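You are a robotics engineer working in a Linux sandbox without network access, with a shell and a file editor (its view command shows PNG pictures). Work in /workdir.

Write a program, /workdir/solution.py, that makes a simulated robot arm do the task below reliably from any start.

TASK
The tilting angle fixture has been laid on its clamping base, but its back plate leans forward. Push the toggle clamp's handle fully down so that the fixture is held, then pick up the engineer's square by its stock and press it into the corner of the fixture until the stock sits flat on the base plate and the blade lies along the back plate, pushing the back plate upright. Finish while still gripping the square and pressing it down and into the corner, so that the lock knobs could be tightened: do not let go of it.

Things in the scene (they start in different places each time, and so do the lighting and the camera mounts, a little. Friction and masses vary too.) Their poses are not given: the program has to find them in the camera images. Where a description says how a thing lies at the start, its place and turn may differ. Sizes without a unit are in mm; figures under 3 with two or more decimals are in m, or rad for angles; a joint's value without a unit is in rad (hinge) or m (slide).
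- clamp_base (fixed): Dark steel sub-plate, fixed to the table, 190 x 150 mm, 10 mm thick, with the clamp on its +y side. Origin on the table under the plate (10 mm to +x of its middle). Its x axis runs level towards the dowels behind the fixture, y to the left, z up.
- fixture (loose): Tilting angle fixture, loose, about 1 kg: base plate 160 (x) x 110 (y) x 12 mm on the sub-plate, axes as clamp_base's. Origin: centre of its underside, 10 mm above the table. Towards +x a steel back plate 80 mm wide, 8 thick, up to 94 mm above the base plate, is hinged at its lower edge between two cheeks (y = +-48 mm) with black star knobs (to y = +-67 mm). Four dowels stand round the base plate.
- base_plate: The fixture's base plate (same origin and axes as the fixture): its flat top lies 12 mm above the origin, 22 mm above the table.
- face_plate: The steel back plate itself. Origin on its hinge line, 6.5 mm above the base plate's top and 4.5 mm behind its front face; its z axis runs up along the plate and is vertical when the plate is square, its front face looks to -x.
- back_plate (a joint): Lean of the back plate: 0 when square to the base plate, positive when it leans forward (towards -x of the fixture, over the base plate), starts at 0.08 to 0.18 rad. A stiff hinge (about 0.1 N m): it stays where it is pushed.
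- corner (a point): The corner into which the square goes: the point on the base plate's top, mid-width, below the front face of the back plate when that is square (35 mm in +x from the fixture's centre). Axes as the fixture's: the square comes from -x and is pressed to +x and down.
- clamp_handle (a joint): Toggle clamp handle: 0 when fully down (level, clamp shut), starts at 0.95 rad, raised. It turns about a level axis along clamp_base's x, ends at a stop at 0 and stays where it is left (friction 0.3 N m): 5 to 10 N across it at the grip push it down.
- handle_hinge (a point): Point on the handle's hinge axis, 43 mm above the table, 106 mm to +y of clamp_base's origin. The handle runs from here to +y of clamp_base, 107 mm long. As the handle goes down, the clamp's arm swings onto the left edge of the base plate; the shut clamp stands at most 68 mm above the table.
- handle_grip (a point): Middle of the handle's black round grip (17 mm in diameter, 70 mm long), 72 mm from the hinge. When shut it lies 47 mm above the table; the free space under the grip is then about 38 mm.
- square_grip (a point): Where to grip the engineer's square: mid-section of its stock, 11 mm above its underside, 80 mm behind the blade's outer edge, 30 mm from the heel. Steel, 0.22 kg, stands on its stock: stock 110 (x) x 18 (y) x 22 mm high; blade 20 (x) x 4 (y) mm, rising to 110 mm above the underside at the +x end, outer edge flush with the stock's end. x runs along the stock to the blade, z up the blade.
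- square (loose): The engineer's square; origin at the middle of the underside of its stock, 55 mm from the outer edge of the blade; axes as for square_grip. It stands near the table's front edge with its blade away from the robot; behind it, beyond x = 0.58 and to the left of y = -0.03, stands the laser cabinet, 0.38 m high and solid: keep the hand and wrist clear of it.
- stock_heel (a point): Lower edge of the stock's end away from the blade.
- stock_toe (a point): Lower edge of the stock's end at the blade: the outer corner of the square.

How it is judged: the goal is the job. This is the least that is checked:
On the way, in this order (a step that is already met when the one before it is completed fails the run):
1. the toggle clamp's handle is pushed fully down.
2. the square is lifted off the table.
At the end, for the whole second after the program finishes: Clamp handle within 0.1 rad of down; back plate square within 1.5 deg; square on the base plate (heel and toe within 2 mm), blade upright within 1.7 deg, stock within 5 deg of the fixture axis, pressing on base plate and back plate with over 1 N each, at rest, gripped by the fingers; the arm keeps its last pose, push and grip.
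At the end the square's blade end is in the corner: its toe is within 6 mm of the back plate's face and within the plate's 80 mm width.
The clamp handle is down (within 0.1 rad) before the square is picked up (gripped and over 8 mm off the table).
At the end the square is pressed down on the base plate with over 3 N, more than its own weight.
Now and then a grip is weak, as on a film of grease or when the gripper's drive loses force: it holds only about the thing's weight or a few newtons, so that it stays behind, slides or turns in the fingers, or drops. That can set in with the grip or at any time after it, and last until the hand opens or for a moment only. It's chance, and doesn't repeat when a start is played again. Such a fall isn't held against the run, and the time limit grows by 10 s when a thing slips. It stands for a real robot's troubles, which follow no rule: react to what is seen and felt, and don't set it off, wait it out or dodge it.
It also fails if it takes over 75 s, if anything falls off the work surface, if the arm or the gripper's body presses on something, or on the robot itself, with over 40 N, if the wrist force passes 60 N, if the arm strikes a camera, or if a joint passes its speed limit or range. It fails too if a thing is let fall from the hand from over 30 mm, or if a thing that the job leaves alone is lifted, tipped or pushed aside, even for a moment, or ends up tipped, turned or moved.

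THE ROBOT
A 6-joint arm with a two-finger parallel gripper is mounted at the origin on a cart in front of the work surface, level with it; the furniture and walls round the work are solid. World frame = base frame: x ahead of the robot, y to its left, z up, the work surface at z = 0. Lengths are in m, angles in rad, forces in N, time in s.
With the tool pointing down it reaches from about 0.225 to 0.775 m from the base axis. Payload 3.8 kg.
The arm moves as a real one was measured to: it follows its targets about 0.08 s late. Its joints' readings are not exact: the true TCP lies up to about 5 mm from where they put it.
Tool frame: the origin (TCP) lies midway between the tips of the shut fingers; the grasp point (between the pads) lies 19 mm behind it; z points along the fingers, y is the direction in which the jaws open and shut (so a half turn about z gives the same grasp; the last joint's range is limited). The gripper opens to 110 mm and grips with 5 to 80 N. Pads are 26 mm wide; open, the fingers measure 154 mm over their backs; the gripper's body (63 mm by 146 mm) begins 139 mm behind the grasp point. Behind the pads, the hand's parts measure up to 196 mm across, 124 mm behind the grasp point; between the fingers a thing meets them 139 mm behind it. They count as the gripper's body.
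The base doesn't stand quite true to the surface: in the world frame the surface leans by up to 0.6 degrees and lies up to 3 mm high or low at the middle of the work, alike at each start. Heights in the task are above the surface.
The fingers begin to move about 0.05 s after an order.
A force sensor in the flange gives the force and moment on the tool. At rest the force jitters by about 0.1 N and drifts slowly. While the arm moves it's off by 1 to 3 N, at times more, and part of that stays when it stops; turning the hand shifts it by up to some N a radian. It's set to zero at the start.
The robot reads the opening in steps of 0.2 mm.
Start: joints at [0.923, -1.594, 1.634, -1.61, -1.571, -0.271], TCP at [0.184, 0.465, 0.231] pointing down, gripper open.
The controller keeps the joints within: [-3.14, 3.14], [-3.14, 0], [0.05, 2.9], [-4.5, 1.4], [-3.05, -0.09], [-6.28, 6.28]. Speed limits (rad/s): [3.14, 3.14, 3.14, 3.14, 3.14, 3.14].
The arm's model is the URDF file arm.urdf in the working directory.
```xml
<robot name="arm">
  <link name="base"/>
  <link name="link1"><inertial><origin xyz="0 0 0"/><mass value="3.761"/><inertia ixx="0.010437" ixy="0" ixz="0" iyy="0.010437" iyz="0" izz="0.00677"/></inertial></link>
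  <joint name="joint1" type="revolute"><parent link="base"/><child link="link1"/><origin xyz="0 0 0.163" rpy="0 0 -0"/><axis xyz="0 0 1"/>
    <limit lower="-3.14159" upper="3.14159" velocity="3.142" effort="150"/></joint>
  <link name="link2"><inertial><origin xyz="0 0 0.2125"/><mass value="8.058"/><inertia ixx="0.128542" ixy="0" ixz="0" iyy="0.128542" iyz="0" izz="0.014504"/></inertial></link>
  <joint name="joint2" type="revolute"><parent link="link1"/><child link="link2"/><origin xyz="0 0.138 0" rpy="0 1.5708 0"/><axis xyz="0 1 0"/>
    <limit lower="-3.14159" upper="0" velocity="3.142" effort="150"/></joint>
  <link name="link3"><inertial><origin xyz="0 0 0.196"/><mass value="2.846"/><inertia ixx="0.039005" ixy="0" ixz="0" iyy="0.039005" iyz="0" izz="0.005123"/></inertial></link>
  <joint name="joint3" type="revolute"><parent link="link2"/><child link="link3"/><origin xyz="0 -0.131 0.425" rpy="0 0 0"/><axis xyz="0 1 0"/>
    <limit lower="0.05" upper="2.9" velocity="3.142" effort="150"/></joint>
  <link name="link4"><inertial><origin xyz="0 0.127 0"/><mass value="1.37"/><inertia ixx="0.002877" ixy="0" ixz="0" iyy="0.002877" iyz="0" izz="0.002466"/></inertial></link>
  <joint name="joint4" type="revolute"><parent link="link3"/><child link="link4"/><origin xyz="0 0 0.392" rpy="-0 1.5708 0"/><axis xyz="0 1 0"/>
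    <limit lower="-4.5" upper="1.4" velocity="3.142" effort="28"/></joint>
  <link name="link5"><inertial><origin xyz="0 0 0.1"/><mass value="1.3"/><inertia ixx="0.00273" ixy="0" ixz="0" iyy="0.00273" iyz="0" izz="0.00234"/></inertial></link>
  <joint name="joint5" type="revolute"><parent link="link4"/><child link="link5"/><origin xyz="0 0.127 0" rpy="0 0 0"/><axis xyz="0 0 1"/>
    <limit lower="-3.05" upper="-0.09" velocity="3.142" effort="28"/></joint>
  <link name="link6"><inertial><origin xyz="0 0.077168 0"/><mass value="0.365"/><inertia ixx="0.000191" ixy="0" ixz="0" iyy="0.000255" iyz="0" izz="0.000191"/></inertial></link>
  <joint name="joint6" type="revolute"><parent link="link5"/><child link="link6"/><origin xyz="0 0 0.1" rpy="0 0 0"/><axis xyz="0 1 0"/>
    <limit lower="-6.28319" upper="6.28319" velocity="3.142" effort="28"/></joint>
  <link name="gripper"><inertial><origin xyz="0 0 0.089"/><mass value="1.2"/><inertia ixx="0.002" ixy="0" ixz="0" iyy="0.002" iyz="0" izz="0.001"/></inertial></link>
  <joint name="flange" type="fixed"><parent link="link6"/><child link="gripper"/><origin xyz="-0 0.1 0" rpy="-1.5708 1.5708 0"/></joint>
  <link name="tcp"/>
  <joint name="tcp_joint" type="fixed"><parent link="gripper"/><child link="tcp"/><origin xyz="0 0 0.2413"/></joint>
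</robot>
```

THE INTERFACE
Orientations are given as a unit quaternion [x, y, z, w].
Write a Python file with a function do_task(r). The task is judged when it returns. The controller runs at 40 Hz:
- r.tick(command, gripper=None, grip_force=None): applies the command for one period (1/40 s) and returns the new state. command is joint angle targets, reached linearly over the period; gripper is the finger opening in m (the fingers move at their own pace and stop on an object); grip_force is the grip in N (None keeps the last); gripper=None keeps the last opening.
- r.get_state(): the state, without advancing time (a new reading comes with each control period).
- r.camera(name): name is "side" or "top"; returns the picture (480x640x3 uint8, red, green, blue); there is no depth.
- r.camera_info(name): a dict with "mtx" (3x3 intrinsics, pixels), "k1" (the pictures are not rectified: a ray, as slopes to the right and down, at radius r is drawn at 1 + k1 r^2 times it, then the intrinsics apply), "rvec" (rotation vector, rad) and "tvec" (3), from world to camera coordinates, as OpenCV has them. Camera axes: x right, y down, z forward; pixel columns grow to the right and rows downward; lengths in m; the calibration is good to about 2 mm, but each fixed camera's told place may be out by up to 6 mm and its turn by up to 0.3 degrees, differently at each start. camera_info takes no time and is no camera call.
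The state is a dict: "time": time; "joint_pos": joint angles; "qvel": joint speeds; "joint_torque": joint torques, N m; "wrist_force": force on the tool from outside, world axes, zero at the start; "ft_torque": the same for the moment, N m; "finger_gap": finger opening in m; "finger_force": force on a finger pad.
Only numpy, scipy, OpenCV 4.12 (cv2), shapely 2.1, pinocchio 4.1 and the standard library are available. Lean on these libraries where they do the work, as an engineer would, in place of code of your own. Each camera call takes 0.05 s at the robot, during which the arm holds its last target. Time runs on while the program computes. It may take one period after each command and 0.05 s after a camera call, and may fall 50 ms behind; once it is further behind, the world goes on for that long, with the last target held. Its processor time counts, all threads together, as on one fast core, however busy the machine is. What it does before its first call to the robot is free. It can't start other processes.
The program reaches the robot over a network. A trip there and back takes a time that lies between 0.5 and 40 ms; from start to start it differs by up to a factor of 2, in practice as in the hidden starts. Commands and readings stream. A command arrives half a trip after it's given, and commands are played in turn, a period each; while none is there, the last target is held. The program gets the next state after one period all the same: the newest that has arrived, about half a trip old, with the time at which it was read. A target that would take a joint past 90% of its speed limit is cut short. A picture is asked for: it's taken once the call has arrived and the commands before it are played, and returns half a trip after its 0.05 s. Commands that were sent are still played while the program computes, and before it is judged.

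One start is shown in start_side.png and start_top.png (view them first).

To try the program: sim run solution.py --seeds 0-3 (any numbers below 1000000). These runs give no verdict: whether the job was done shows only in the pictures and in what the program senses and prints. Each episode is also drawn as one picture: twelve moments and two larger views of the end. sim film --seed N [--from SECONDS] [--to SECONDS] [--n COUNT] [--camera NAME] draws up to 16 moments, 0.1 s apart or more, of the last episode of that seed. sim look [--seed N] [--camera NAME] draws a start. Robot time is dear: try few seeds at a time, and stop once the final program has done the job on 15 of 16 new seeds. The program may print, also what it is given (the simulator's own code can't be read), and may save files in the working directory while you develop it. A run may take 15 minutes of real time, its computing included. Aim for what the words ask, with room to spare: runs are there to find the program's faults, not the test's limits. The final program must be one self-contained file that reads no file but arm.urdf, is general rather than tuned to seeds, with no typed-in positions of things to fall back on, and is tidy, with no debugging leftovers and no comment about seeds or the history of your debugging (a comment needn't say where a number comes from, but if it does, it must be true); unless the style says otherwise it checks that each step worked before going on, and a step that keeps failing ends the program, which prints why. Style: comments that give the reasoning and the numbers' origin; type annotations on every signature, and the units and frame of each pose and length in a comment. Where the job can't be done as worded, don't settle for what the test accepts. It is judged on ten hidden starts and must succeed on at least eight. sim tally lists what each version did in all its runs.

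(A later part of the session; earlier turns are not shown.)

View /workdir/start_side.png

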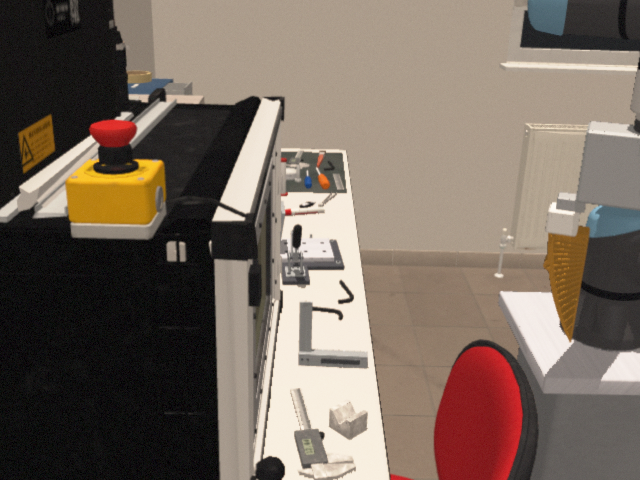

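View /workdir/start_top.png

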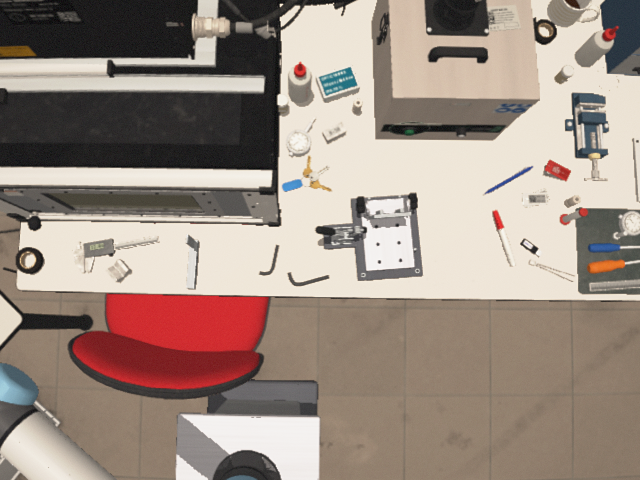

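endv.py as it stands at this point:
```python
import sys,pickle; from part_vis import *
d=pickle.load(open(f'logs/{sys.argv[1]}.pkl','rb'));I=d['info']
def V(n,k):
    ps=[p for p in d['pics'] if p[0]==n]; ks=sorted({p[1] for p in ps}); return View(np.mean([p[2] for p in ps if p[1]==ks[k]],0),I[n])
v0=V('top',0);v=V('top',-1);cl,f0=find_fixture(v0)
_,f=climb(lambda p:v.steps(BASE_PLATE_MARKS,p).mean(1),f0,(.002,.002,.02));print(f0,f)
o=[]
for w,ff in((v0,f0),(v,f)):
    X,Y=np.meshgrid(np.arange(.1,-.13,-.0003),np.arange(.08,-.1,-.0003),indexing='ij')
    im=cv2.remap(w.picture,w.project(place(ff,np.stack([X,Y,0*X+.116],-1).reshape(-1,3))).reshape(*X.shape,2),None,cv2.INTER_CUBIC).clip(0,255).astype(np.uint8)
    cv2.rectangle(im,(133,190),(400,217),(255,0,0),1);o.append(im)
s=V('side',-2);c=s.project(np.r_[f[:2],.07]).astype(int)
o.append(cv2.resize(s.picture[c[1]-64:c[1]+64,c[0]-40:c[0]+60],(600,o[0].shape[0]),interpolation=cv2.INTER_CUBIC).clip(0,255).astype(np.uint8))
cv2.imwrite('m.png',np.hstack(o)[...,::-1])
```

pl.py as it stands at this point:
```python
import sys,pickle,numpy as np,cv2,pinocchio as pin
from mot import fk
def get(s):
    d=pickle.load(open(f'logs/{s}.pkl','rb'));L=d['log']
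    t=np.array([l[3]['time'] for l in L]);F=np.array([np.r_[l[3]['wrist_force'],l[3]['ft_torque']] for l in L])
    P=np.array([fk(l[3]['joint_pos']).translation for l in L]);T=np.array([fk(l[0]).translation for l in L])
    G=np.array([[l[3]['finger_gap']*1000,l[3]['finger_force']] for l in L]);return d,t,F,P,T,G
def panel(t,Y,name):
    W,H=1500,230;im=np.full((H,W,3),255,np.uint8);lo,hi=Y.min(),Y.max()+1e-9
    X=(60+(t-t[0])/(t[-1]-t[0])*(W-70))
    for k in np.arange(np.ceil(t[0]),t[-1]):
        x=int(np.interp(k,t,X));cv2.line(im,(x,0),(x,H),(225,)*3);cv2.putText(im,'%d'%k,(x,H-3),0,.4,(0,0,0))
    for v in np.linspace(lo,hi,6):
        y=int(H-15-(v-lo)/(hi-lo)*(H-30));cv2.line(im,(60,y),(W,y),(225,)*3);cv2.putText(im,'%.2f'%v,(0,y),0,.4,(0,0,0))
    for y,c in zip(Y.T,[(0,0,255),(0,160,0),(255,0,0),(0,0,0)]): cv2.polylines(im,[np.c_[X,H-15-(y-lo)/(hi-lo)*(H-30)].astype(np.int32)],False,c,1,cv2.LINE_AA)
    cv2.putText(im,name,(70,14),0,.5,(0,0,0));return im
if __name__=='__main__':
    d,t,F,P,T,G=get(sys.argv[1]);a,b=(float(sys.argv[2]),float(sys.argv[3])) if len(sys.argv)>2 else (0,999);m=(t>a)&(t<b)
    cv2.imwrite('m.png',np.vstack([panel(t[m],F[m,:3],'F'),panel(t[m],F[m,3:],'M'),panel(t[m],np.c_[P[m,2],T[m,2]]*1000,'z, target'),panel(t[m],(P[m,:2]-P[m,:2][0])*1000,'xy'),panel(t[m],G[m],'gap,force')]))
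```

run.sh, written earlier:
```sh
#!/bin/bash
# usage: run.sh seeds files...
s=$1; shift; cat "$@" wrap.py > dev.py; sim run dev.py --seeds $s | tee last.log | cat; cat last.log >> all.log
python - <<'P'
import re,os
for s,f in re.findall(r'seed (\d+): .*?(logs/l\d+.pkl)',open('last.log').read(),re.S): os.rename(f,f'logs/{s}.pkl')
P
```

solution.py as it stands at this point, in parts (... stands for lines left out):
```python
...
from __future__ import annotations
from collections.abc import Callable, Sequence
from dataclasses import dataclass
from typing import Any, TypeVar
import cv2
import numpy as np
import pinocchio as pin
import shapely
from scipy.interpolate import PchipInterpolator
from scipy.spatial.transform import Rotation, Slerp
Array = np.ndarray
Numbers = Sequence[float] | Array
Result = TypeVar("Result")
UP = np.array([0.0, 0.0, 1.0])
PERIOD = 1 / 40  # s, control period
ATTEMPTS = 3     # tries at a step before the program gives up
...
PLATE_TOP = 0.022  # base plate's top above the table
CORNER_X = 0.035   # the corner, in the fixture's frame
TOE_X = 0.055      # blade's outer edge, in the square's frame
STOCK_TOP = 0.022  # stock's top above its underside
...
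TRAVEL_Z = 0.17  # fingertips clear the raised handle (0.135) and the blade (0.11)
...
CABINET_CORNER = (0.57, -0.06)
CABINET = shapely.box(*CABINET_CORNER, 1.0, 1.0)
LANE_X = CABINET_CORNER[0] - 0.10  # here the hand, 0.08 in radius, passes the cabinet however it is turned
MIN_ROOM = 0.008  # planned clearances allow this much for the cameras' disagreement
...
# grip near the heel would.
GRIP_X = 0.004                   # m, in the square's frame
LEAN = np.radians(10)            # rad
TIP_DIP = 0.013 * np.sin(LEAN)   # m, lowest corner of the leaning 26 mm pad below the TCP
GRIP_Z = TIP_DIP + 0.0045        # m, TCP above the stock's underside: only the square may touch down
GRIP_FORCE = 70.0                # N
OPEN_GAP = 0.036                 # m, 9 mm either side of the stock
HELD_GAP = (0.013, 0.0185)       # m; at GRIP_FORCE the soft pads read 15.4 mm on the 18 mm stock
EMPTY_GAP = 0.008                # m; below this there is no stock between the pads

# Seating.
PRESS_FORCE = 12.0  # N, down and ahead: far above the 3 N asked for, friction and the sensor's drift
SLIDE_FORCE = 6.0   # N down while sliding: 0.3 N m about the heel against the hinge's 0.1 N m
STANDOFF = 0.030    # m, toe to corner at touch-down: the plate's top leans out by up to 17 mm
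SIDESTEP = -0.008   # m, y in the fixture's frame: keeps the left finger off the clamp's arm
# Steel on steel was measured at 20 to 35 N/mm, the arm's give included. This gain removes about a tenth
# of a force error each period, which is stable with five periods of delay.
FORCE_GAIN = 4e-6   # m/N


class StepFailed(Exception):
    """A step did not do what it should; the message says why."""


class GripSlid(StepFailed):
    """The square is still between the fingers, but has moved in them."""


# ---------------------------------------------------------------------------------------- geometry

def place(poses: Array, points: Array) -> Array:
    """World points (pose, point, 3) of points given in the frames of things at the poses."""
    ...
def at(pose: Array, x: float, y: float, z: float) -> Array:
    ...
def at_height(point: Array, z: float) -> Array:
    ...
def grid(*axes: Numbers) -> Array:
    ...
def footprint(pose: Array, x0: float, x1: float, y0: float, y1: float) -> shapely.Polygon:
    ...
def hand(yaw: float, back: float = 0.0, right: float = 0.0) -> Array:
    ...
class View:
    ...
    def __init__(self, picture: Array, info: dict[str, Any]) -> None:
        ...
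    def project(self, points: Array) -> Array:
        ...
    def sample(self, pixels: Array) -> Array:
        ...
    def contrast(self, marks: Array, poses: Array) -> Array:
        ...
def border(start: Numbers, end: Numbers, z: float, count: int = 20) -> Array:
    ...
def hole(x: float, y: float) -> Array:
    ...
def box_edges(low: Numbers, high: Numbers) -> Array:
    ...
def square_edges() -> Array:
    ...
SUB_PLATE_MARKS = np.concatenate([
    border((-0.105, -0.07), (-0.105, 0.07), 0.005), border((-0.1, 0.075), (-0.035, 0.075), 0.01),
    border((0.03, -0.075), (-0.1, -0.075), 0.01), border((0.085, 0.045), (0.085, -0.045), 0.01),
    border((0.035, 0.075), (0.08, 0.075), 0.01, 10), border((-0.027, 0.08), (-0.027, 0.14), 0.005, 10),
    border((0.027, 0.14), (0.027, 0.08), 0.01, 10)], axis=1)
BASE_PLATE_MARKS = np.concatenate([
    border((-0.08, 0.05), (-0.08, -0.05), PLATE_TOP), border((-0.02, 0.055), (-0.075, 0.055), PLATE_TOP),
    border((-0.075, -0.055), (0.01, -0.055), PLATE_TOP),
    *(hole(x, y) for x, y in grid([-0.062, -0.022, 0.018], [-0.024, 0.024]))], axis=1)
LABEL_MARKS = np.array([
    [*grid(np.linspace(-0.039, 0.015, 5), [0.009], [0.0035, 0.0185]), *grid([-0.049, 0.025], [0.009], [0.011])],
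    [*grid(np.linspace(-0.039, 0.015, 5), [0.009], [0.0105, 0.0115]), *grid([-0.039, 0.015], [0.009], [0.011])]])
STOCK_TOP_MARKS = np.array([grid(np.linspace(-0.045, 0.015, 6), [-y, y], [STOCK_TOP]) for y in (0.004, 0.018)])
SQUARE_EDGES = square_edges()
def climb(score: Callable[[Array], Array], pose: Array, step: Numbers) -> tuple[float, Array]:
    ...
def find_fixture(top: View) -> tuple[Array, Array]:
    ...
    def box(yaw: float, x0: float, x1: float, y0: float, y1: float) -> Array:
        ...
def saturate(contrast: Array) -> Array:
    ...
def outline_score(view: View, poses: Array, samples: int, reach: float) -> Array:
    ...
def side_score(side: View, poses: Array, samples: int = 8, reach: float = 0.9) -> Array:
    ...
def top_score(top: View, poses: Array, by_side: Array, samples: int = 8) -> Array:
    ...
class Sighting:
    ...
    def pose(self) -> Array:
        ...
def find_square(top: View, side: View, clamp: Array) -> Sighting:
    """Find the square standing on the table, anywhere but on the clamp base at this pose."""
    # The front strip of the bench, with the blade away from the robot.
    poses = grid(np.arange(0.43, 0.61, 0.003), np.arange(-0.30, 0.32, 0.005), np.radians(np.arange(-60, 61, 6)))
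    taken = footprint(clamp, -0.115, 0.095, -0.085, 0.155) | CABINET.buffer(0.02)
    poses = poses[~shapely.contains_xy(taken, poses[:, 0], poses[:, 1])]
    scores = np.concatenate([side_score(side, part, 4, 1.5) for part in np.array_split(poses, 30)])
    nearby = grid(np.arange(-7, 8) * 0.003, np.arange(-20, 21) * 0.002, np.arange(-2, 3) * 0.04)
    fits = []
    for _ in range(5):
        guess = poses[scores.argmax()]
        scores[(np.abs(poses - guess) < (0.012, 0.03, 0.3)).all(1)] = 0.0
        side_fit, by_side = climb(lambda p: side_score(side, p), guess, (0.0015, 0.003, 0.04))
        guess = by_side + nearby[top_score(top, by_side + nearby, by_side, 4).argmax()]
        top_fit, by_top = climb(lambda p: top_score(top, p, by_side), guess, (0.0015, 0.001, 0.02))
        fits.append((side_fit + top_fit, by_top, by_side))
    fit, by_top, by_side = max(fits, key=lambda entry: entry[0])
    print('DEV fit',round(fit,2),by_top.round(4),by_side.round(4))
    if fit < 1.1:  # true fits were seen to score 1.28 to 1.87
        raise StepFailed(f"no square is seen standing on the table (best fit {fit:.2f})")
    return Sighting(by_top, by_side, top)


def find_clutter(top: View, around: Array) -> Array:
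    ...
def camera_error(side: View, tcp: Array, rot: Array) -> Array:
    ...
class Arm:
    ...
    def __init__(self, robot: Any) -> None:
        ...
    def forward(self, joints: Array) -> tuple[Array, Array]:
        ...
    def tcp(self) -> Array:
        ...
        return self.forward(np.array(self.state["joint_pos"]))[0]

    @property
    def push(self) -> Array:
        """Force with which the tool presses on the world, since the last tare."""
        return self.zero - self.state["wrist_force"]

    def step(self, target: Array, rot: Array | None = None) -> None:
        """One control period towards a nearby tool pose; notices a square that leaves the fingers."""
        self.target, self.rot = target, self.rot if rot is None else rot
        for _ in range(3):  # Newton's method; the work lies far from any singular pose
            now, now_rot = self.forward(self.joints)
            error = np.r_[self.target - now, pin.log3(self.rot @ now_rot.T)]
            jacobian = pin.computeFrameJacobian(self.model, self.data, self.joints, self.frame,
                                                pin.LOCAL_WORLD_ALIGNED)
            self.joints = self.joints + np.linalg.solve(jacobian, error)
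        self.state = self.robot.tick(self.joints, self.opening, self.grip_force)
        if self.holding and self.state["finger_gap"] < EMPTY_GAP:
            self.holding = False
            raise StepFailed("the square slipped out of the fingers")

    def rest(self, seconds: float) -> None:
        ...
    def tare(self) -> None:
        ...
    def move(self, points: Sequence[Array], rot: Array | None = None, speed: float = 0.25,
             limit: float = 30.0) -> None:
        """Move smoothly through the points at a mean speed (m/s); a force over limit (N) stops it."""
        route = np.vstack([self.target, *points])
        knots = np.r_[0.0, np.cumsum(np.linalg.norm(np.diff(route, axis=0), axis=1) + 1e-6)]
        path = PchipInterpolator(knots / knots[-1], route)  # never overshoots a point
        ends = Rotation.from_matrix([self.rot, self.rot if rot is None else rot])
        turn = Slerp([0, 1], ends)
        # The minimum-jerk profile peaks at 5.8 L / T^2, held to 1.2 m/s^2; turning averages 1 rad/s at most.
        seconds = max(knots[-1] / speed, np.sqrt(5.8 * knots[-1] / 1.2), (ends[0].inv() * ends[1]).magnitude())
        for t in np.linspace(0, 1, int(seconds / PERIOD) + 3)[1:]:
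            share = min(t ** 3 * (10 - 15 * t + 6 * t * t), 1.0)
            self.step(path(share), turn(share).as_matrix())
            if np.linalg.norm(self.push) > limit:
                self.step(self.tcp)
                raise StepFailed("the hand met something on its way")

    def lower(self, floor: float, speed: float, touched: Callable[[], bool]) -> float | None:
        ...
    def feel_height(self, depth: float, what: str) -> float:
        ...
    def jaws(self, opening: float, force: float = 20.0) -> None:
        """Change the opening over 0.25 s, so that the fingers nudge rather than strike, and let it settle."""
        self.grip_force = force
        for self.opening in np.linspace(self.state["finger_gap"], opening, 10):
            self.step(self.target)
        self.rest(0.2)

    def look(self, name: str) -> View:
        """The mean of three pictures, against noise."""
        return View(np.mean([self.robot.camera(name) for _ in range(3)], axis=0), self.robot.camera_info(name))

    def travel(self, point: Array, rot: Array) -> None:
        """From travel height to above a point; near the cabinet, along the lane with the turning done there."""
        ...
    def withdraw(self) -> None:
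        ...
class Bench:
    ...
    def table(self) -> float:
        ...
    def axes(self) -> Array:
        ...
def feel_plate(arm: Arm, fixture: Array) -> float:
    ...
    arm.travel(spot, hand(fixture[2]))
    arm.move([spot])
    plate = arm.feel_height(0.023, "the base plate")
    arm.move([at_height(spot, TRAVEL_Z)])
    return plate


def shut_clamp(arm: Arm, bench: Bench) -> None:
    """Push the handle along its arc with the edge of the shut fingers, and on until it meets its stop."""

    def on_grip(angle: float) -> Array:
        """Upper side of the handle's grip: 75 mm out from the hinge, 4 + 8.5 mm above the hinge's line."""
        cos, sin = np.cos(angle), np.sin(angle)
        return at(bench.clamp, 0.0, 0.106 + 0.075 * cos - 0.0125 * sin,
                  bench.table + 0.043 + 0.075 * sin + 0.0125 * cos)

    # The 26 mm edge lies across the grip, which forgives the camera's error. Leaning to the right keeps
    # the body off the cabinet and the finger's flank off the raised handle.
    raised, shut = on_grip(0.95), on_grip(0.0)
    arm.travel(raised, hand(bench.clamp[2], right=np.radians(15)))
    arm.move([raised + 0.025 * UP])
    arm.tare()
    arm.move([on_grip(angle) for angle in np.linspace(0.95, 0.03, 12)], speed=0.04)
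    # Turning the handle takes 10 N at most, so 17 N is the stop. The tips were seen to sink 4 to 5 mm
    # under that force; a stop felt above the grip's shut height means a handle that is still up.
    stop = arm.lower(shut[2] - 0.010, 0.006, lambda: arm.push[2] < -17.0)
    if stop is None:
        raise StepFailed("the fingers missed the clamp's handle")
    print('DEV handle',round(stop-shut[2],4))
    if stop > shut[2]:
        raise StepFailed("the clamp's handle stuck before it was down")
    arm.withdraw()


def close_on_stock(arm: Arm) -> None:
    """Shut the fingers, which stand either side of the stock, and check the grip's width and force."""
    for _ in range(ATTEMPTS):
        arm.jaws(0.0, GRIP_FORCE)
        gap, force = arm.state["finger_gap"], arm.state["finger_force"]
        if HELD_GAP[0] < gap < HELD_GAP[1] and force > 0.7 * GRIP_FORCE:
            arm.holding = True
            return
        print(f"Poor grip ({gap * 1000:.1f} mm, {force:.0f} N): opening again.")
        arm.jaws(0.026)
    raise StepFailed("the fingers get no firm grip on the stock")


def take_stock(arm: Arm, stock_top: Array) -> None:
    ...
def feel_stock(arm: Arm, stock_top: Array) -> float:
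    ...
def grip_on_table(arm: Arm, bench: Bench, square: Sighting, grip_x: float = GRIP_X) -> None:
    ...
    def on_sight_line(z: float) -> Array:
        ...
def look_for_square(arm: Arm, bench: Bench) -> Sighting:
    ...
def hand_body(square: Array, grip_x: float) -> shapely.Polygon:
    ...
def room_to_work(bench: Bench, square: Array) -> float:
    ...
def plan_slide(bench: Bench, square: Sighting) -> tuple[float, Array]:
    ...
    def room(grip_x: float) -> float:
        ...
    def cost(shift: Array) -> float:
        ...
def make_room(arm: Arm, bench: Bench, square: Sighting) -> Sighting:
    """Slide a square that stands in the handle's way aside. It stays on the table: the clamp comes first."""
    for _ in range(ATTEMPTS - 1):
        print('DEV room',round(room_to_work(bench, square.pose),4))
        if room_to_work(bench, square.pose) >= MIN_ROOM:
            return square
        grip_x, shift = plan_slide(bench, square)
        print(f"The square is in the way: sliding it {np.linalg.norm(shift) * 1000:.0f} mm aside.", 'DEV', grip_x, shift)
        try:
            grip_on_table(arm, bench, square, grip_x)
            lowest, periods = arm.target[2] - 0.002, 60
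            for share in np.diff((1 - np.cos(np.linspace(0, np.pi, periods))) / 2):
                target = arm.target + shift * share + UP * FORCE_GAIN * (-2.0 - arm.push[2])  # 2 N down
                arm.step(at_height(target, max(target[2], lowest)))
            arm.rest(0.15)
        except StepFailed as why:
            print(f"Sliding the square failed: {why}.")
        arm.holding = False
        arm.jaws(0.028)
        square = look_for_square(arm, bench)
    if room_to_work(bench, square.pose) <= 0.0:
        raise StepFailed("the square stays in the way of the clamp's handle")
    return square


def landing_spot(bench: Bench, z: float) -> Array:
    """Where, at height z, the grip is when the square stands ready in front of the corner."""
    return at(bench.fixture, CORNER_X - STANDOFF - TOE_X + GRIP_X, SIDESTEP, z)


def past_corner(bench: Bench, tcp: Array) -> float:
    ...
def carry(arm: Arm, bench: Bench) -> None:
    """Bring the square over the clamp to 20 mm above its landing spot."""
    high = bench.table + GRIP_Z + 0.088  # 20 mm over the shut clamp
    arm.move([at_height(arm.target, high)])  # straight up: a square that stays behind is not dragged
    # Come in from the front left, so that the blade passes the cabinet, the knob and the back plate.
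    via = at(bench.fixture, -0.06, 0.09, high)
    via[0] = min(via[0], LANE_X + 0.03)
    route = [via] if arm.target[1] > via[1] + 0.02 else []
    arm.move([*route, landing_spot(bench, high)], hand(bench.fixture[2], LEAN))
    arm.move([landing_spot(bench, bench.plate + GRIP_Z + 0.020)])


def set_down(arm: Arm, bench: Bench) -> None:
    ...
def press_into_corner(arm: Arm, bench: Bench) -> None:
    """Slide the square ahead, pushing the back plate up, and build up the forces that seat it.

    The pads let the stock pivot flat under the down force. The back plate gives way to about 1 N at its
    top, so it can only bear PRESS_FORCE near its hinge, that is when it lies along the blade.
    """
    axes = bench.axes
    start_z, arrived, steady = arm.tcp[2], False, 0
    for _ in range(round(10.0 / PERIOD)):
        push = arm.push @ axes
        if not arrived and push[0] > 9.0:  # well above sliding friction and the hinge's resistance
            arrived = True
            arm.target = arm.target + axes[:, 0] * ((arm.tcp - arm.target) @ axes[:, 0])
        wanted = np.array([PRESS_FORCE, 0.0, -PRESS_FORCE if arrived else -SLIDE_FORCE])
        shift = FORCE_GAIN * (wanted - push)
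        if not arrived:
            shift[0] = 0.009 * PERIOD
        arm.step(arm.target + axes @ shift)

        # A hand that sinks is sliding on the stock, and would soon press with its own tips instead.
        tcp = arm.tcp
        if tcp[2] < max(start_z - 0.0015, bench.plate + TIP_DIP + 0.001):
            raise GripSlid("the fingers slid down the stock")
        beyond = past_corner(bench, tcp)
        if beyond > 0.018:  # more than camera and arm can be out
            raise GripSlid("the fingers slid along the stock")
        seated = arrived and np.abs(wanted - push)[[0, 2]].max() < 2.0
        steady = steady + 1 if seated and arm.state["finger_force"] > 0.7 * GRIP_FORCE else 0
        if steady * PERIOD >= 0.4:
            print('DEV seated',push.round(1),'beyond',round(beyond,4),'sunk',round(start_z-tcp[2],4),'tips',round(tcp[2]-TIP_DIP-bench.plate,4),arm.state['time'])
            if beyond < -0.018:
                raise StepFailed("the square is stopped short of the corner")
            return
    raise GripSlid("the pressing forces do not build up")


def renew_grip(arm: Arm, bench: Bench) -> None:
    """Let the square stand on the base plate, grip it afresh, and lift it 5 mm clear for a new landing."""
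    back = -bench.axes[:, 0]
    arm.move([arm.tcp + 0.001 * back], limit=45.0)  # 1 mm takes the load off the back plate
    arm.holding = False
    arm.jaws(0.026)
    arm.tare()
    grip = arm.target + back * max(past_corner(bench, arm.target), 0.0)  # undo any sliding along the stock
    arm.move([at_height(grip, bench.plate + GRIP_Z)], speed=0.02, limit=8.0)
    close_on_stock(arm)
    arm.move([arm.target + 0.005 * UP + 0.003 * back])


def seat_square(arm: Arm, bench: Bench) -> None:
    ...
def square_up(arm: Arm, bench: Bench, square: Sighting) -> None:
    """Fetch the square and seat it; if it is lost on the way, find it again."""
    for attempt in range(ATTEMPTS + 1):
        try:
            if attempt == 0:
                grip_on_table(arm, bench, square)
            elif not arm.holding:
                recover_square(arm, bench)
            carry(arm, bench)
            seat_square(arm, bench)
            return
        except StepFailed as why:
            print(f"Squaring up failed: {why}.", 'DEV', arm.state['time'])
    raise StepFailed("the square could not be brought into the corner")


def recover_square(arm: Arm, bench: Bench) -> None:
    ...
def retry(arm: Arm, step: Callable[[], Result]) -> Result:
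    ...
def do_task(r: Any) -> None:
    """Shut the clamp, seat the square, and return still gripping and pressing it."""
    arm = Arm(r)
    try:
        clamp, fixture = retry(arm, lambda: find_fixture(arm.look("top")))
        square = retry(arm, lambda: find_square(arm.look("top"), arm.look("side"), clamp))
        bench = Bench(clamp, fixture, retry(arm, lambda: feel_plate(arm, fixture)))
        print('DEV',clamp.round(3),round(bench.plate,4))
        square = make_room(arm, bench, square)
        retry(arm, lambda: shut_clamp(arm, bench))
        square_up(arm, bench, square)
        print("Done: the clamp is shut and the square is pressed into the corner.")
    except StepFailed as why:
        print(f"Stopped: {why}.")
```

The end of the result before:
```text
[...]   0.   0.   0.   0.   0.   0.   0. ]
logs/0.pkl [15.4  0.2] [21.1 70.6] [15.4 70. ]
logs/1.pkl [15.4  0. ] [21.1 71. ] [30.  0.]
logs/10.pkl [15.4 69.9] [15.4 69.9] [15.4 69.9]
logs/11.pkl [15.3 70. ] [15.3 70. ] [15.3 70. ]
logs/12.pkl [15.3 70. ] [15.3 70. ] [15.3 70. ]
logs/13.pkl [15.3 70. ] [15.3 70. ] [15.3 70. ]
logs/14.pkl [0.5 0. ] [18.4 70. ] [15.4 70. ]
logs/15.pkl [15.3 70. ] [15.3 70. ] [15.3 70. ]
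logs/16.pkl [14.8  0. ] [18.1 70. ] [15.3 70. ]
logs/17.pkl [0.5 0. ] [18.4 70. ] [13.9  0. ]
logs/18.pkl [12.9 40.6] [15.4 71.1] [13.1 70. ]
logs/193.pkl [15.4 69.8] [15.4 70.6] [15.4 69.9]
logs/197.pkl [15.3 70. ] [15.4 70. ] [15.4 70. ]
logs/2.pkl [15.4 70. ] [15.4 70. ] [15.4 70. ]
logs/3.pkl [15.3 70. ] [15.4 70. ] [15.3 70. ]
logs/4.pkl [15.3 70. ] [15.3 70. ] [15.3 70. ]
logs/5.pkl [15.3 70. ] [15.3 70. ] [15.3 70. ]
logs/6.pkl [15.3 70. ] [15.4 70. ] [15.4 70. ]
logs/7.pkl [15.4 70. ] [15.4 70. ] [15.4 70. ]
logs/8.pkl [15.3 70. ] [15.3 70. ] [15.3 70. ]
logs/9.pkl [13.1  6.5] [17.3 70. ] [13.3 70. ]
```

```bash
cd /workdir; python - <<'E'
import re
s=open('solution.py').read()
def rep(a,b):
    global s
    assert s.count(a)==1,(s.count(a),a)
    s=s.replace(a,b)
rep("HELD_GAP = (0.013, 0.0185)       # m; at GRIP_FORCE the soft pads read 15.4 mm on the 18 mm stock\nEMPTY_GAP = 0.008                # m; below this there is no stock between the pads\n",
    "HELD_GAP = (0.008, 0.0185)       # m; at GRIP_FORCE the soft pads read 13 to 15.4 mm on the 18 mm stock\n")
rep("< EMPTY_GAP","< HELD_GAP[0]")
rep('''# Steel on steel was measured at 20 to 35 N/mm, the arm's give included. This gain removes about a tenth
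# of a force error each period, which is stable with five periods of delay.''','''# The square on the fixture was measured at up to about 20 N/mm, the arm's give included. This gain removes
# up to 8% of a force error each period, which is stable with five periods of delay.''')
rep('''    def step(self, target''','''    @property
    def firm(self) -> bool:
        """Whether the fingers stand at the stock's width and press with most of the grip force."""
        return HELD_GAP[0] < self.state["finger_gap"] < HELD_GAP[1] and self.state["finger_force"] > 0.7 * GRIP_FORCE

    def step(self, target''')
rep('''        # The minimum-jerk profile peaks at 5.8 L / T^2, held to 1.2 m/s^2; turning averages 1 rad/s at most.
        seconds = max(knots[-1] / speed, np.sqrt(5.8 * knots[-1] / 1.2), (ends[0].inv() * ends[1]).magnitude())
''','''        # The minimum-jerk profile peaks at 5.8 L / T^2, held to 1.2 m/s^2. Turning averages 0.7 rad/s at
        # most, since the last joint must also undo the first joint's swing within its speed limit.
        angle = (ends[0].inv() * ends[1]).magnitude()
        seconds = max(knots[-1] / speed, np.sqrt(5.8 * knots[-1] / 1.2), angle / 0.7)
''')
rep('''        for self.opening in np.linspace(self.state["finger_gap"], opening, 10):
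''','''        for gap in np.linspace(self.state["finger_gap"], opening, 10):
            self.opening = float(gap)
''')
rep('''def shut_clamp(arm: Arm, bench: Bench) -> None:
    """Push the handle along its arc with the edge of the shut fingers, and on until it meets its stop."""
''','''def shut_clamp(arm: Arm, bench: Bench, aim: float) -> None:
    """Push the handle down its arc to its stop with the shut fingertips, at x = aim of the clamp base."""
''')
rep("at(bench.clamp, 0.0, 0.106 + 0.075","at(bench.clamp, aim, 0.106 + 0.075")
rep("sink 4 to 5 mm","sink 4 to 7 mm"); rep("shut[2] - 0.010","shut[2] - 0.013")
rep('''        retry(arm, lambda: shut_clamp(arm, bench))''','''        aims = iter((0.0, 0.012, -0.012))  # m; after a miss, try half a pad's width to either side
        retry(arm, lambda: shut_clamp(arm, bench, next(aims)))''')
rep('''        gap, force = arm.state["finger_gap"], arm.state["finger_force"]
        if HELD_GAP[0] < gap < HELD_GAP[1] and force > 0.7 * GRIP_FORCE:
            arm.holding = True
            return
        print(f"Poor grip ({gap * 1000:.1f} mm, {force:.0f} N): opening again.")
        arm.jaws(0.026)
''','''        if arm.firm:
            arm.holding = True
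            return
        print(f"Poor grip: {arm.state['finger_gap'] * 1000:.1f} mm, {arm.state['finger_force']:.0f} N.")
        arm.release()
''')
rep('''    def look(self''','''    def release(self) -> None:
        """Open to 4 mm either side of a stock that stands on its own."""
        self.holding = False
        self.jaws(0.026)

    def look(self''')
rep('''        arm.holding = False
        arm.jaws(0.028)
''','''        arm.release()
''')
rep('''    arm.holding = False
    arm.jaws(0.026)
    arm.tare()''','''    arm.release()
    arm.tare()''')
rep('''def landing_spot(''','''def lift(arm: Arm) -> None:
    """Lift the square 22 mm, by when one that stays behind has left the pads; renew a grip that fades."""
    grip = arm.target
    for _ in range(ATTEMPTS):
        arm.move([grip + STOCK_TOP * UP])
        arm.tare()
        if arm.firm:
            return
        print("Weak grip: the fingers lost their force.")
        arm.lower(grip[2], 0.012, lambda: arm.push[2] < -4.0)
        arm.release()
        arm.move([grip], speed=0.04)
        close_on_stock(arm)
    raise StepFailed("the grip keeps fading")


def landing_spot(''')
rep("arm.move([at_height(arm.target, high)])  # straight up: a square that stays behind is not dragged","arm.move([at_height(arm.target, high)])")
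rep('''            if attempt == 0:
                grip_on_table(arm, bench, square)
            elif not arm.holding:
                recover_square(arm, bench)
''','''            if not arm.holding:
                if attempt == 0:
                    grip_on_table(arm, bench, square)
                else:
                    recover_square(arm, bench)
                lift(arm)
''')
rep('''        # A hand that sinks is''','''        if not arm.firm:
            raise GripSlid("the fingers lost their force")
        # A hand that sinks is''')
rep('''steady = steady + 1 if seated and arm.state["finger_force"] > 0.7 * GRIP_FORCE else 0''','''steady = steady + 1 if seated else 0''')
rep('''                raise StepFailed("the square is stopped short of the corner")
''','''                raise StepFailed("the square is stopped short of the corner")
            print(f"Seated with {push[0]:.1f} N ahead and {-push[2]:.1f} N down, the toe {beyond * 1000:+.1f} mm "
                  f"from the corner as seen, the fingertips {(tcp[2] - TIP_DIP - bench.plate) * 1000:.1f} mm "
                  "above the base plate.")
''')
rep('''    """The square is still between the fingers, but has moved in them."""''','''    """The square is still between the fingers, but no longer firmly held."""''')
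rep("  # true fits were seen to score 1.28 to 1.87","  # true fits were seen to score from 1.28; touch rejects a false one that passes")
s=re.sub(r"\n *print\('DEV[^\n]*","",s)
s=re.sub(r", 'DEV'[^\n]*",")",s)
assert 'DEV' not in s
open('solution.py','w').write(s)
E
cat > after.py <<'E'

_in3 = do_task
def do_task(r):
    top0 = View(np.mean([r.camera('top') for _ in range(2)],0), r.camera_info('top'))
    _in3(r)
    q,g,f,s0 = r.log[-1]
    for _ in range(40): s=r.tick(q,g,f)
    print('AFTER 1 s: dF',(s['wrist_force']-s0['wrist_force']).round(1),'gap',s['finger_gap'],s['finger_force'])
    for _ in range(3): r.camera('top')
    for _ in range(3): r.camera('side')
E
./run.sh 106,258,162,174,141,175,241 solution.py > /dev/null 2>&1 --dry || true
```

```bash
cd /workdir; cat last.log | head -5; ./run.sh 106,258,162,174,141,175,241 solution.py after.py | grep -v -e logs/ -e printed
cat > endv.py <<'E'
import sys,pickle; from solution import *
o=[]
for sd in sys.argv[1:]:
    d=pickle.load(open(f'logs/{sd}.pkl','rb'));I=d['info'];T=[p[2] for p in d['pics'] if p[0]=='top'];Sd=[p[2] for p in d['pics'] if p[0]=='side']
    v0=View(np.mean(T[:3],0),I['top']);cl,f=find_fixture(v0);pic=np.mean(T[-3:],0).astype(np.float32)
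    X,Y=np.meshgrid(np.arange(.1,-.06,-.0004),np.arange(.08,-.08,-.0004),indexing='ij')
    im=cv2.remap(pic,v0.project(place(f,np.stack([X,Y,0*X+.116],-1).reshape(-1,3))).reshape(*X.shape,2),None,cv2.INTER_CUBIC).clip(0,255).astype(np.uint8)[:400,:400].copy()
    cv2.rectangle(im,(100,142),(300,162),(255,0,0),1);cv2.putText(im,sd,(5,20),0,.6,(0,0,255),2)
    s=View(Sd[-1],I['side']);c=s.project(np.r_[f[:2],.07]).astype(int)
    o.append(np.vstack([im,cv2.resize(np.mean(Sd[-3:],0)[c[1]-50:c[1]+50,c[0]-40:c[0]+60],(400,400),interpolation=cv2.INTER_CUBIC).clip(0,255).astype(np.uint8)]))
while len(o)%4:o.append(0*o[0])
cv2.imwrite('m.png',np.vstack([np.hstack(o[i:i+4]) for i in range(0,len(o),4)])[...,::-1])
E
python endv.py 106 258 162 174 141 175 241; sim tally | tail -3
```

View /workdir/m.png

```text
seed 106: stopped at 0.00 s: the program stopped with an error, or used up its computing time (0.0 s)
  peaks (forces smoothed over 0.04 s; joint_speed as a share of its limit): {'wrist_N': 0.0, 'joint_speed': 0.0}
  printed:
    Traceback (most recent call last):
    AttributeError: module 'program' has no attribute 'do_task'
seed 106: ran (37.63 s, 1.88 s of it while the program computed)
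  peaks (forces smoothed over 0.04 s; joint_speed as a share of its limit): {'wrist_N': 18.11, 'joint_speed': 0.64}
    Seated with 10.4 N ahead and 11.9 N down, the toe +4.5 mm from the corner as seen, the fingertips 4.0 mm above the base plate.
    Done: the clamp is shut and the square is pressed into the corner.
    AFTER 1 s: dF [ 0.1  0.  -0.1] gap 0.015438 69.99862038381045
seed 258: ran (34.71 s, 1.43 s of it while the program computed)
  peaks (forces smoothed over 0.04 s; joint_speed as a share of its limit): {'wrist_N': 16.35, 'joint_speed': 0.69}
    Seated with 10.8 N ahead and 12.2 N down, the toe -1.3 mm from the corner as seen, the fingertips 4.2 mm above the base plate.
    Done: the clamp is shut and the square is pressed into the corner.
    AFTER 1 s: dF [ 0.1 -0.1  0.2] gap 0.015271999999999999 69.96666446328163
seed 162: ran (51.2 s, 2.62 s of it while the program computed)
  peaks (forces smoothed over 0.04 s; joint_speed as a share of its limit): {'wrist_N': 16.71, 'joint_speed': 0.74}
    The square is in the way: sliding it 20 mm aside.
    Seated with 10.5 N ahead and 12.2 N down, the toe +7.6 mm from the corner as seen, the fingertips 4.1 mm above the base plate.
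    Done: the clamp is shut and the square is pressed into the corner.
    AFTER 1 s: dF [-0.1 -0.  -0.3] gap 0.015438 69.98898444932651
seed 174: ran (51.24 s, 2.93 s of it while the program computed)
  peaks (forces smoothed over 0.04 s; joint_speed as a share of its limit): {'wrist_N': 16.42, 'joint_speed': 0.68}
    The square is in the way: sliding it 26 mm aside.
    Poor grip: 15.4 mm, 28 N.
    Seated with 10.7 N ahead and 12.4 N down, the toe +3.0 mm from the corner as seen, the fingertips 3.5 mm above the base plate.
    Done: the clamp is shut and the square is pressed into the corner.
    AFTER 1 s: dF [-0.4 -0.1  0.1] gap 0.01328 70.01722109418552
seed 141: ran (51.63 s, 3.0 s of it while the program computed)
  peaks (forces smoothed over 0.04 s; joint_speed as a share of its limit): {'wrist_N': 16.78, 'joint_speed': 0.68}
    The square is in the way: sliding it 15 mm aside.
    Seated with 10.6 N ahead and 11.6 N down, the toe +15.4 mm from the corner as seen, the fingertips 2.9 mm above the base plate.
    Done: the clamp is shut and the square is pressed into the corner.
    AFTER 1 s: dF [-0.1 -0.2  0. ] gap 0.013446 70.07797826965543
seed 175: ran (35.28 s, 1.55 s of it while the program computed)
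  peaks (forces smoothed over 0.04 s; joint_speed as a share of its limit): {'wrist_N': 17.43, 'joint_speed': 0.61}
    Seated with 11.0 N ahead and 12.5 N down, the toe +2.9 mm from the corner as seen, the fingertips 4.1 mm above the base plate.
    Done: the clamp is shut and the square is pressed into the corner.
    AFTER 1 s: dF [-0.  0. -0.] gap 0.015271999999999999 70.0020481646061
seed 241: ran (34.68 s, 1.55 s of it while the program computed)
  peaks (forces smoothed over 0.04 s; joint_speed as a share of its limit): {'wrist_N': 17.59, 'joint_speed': 0.61}
    Seated with 10.5 N ahead and 12.5 N down, the toe +3.7 mm from the corner as seen, the fingertips 4.1 mm above the base plate.
    Done: the clamp is shut and the square is pressed into the corner.
    AFTER 1 s: dF [-0.1 -0.  -0. ] gap 0.015271999999999999 69.97768834233284
seed 106 drawn, picture: /workdir/pics/film_64_106.png
seed 141 drawn, picture: /workdir/pics/film_64_141.png
seed 162 drawn, picture: /workdir/pics/film_64_162.png
seed 174 drawn, picture: /workdir/pics/film_64_174.png
seed 175 drawn, picture: /workdir/pics/film_64_175.png
seed 241 drawn, picture: /workdir/pics/film_64_241.png
seed 258 drawn, picture: /workdir/pics/film_64_258.png
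7 run
version 14, dev.py: 7 runs, on seeds 106,141,162,174-175,241,258; peak wrist force 0 N, highest fall 0 mm, largest shift of a thing to be left alone 0 mm
version 15, dev.py: 7 runs, on seeds 106,141,162,174-175,241,258; peak wrist force 18 N, highest fall 0 mm, largest shift of a thing to be left alone 0 mm
The program as it stands hasn't run.
```

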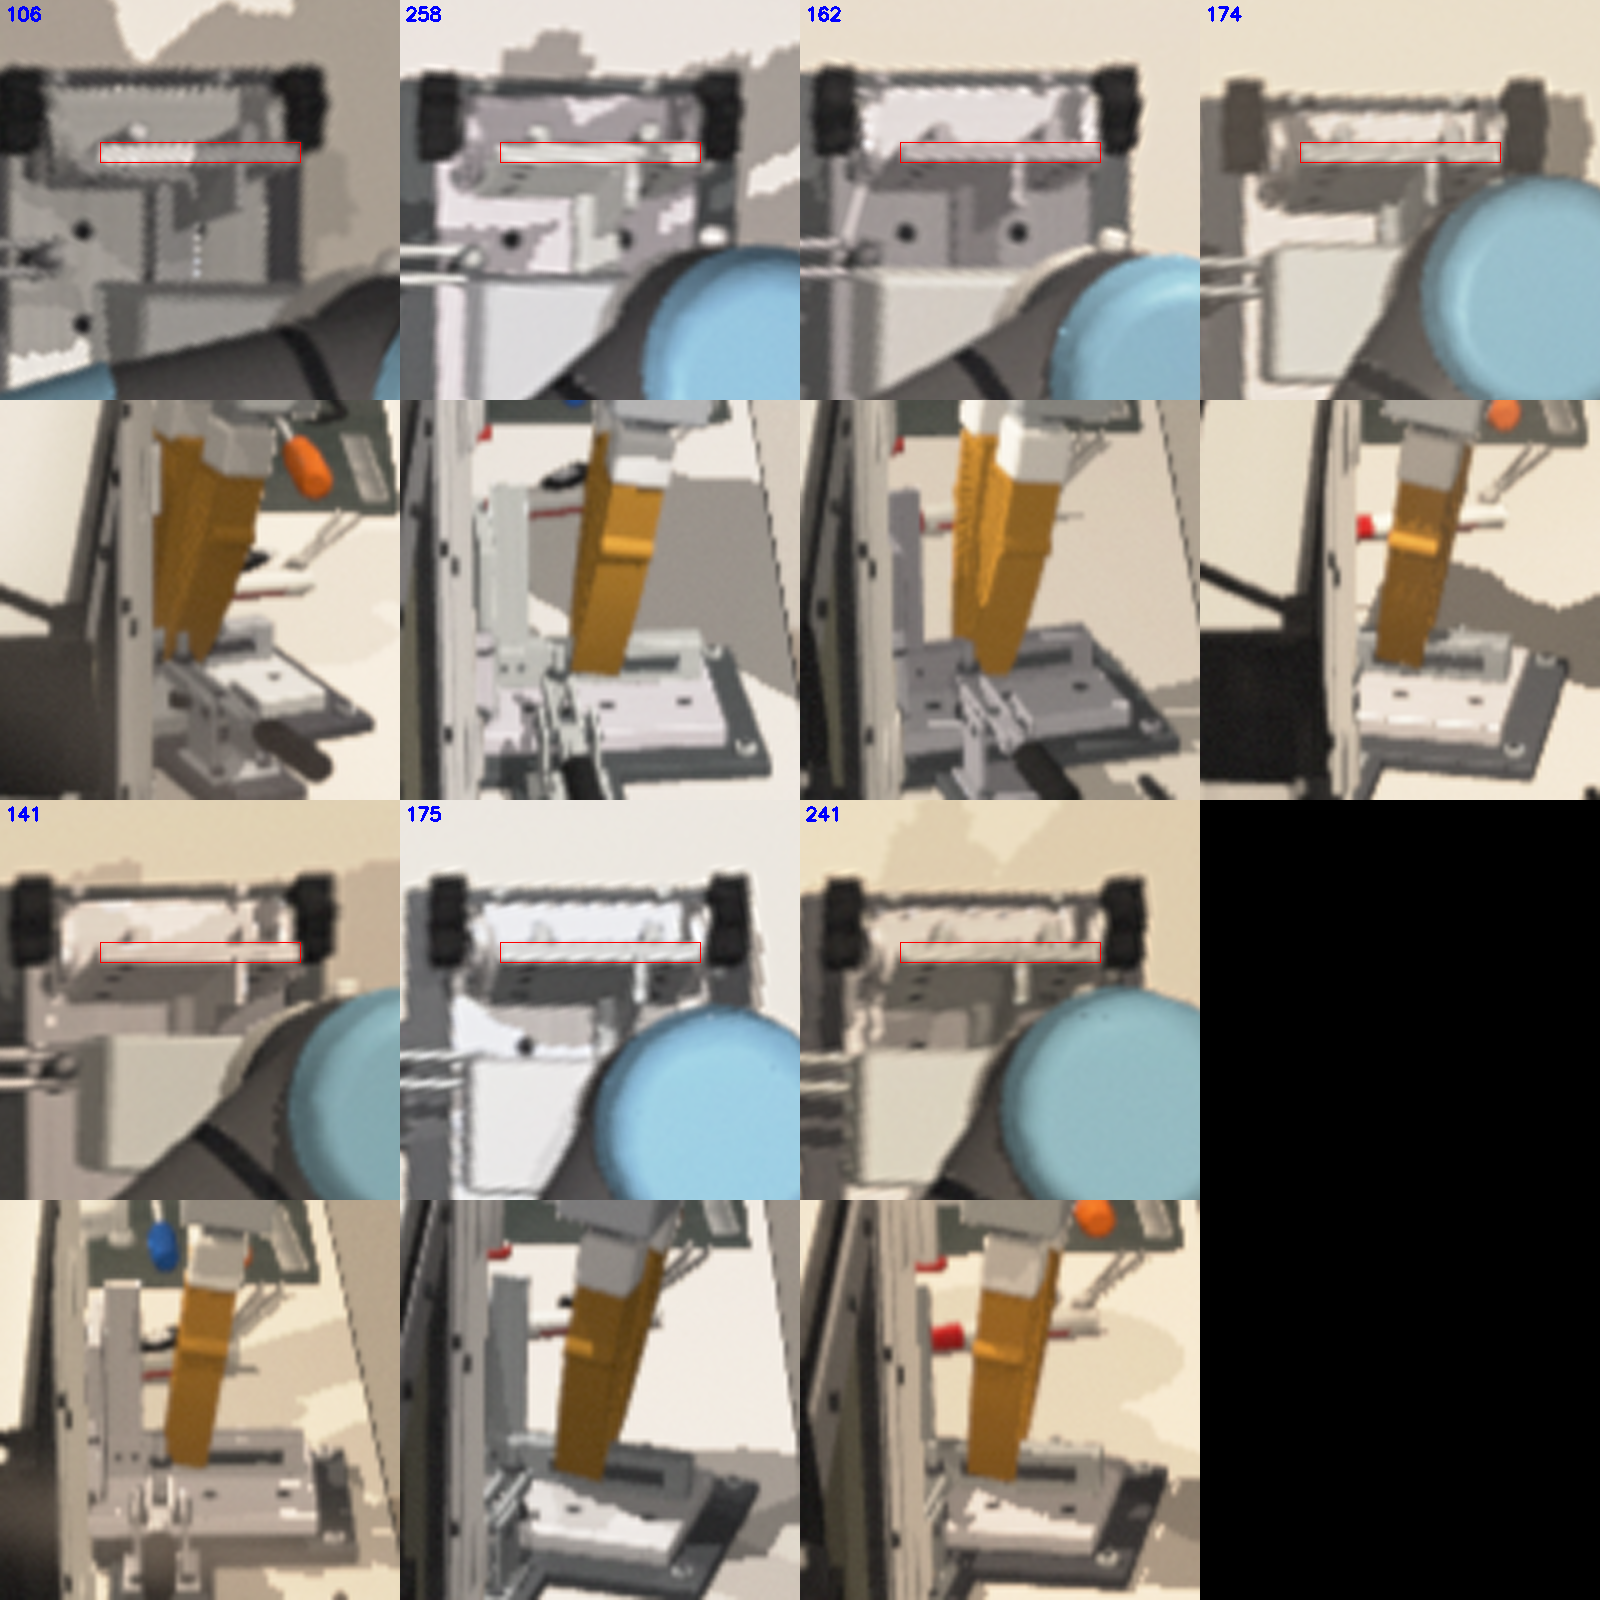

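```bash
cd /workdir; python pl.py 141 33 52; python - <<'E'
from pl import *
np.set_printoptions(suppress=True,linewidth=220,precision=1)
for s in (141,174):
    d,t,F,P,T,G=get(s);c=np.array([l[2] for l in d['log']]);g=np.array([l[1] for l in d['log']])
    print(s,'grips at',t[1:][np.diff((c==70)*1)>0])
    i=np.where((c==70)&(g==0)&(G[:,0]<14.8))[0][0];print(t[i]);print(G[i-5:i+30].T)
E
```

View /workdir/m.png

```text
141 grips at [14.6 36.4]
38.2833
[[15.3 15.3 15.3 15.3 15.3 13.9 13.3 13.1 13.1 13.1 13.1 13.1 13.1 13.1 13.1 13.1 13.1 13.1 13.1 13.1 13.1 13.1 13.1 13.1 13.1 13.1 13.1 13.1 13.1 13.1 13.1 13.1 13.1 13.1 13.1]
 [70.  70.  70.  70.  70.  71.1 70.  70.  70.  70.  70.  70.  70.  70.  70.  70.  70.  70.  70.  70.  70.  70.  70.  70.  70.  70.  70.  70.  70.  70.  70.  70.  70.  70.  70. ]]
174 grips at [14.6 15.5 37.7]
14.8833
[[15.4 15.4 15.4 15.4 15.4 13.9 14.8 15.3 15.4 15.4 15.9 15.9 15.9 16.3 16.8 17.6 18.6 19.6 20.6 21.7 22.9 24.1 24.9 25.2 25.6 25.7 25.9 25.9 25.9 25.9 25.9 25.1 23.4 21.2 18.8]
 [69.8 69.8 69.8 69.8 69.8 71.1 37.9 31.  28.9 28.2 20.  20.  20.  15.8 10.2  3.6  0.   0.   0.   0.   0.   0.   0.   0.   0.   0.   0.   0.   0.   0.   0.   0.   0.   0.   0. ]]
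```

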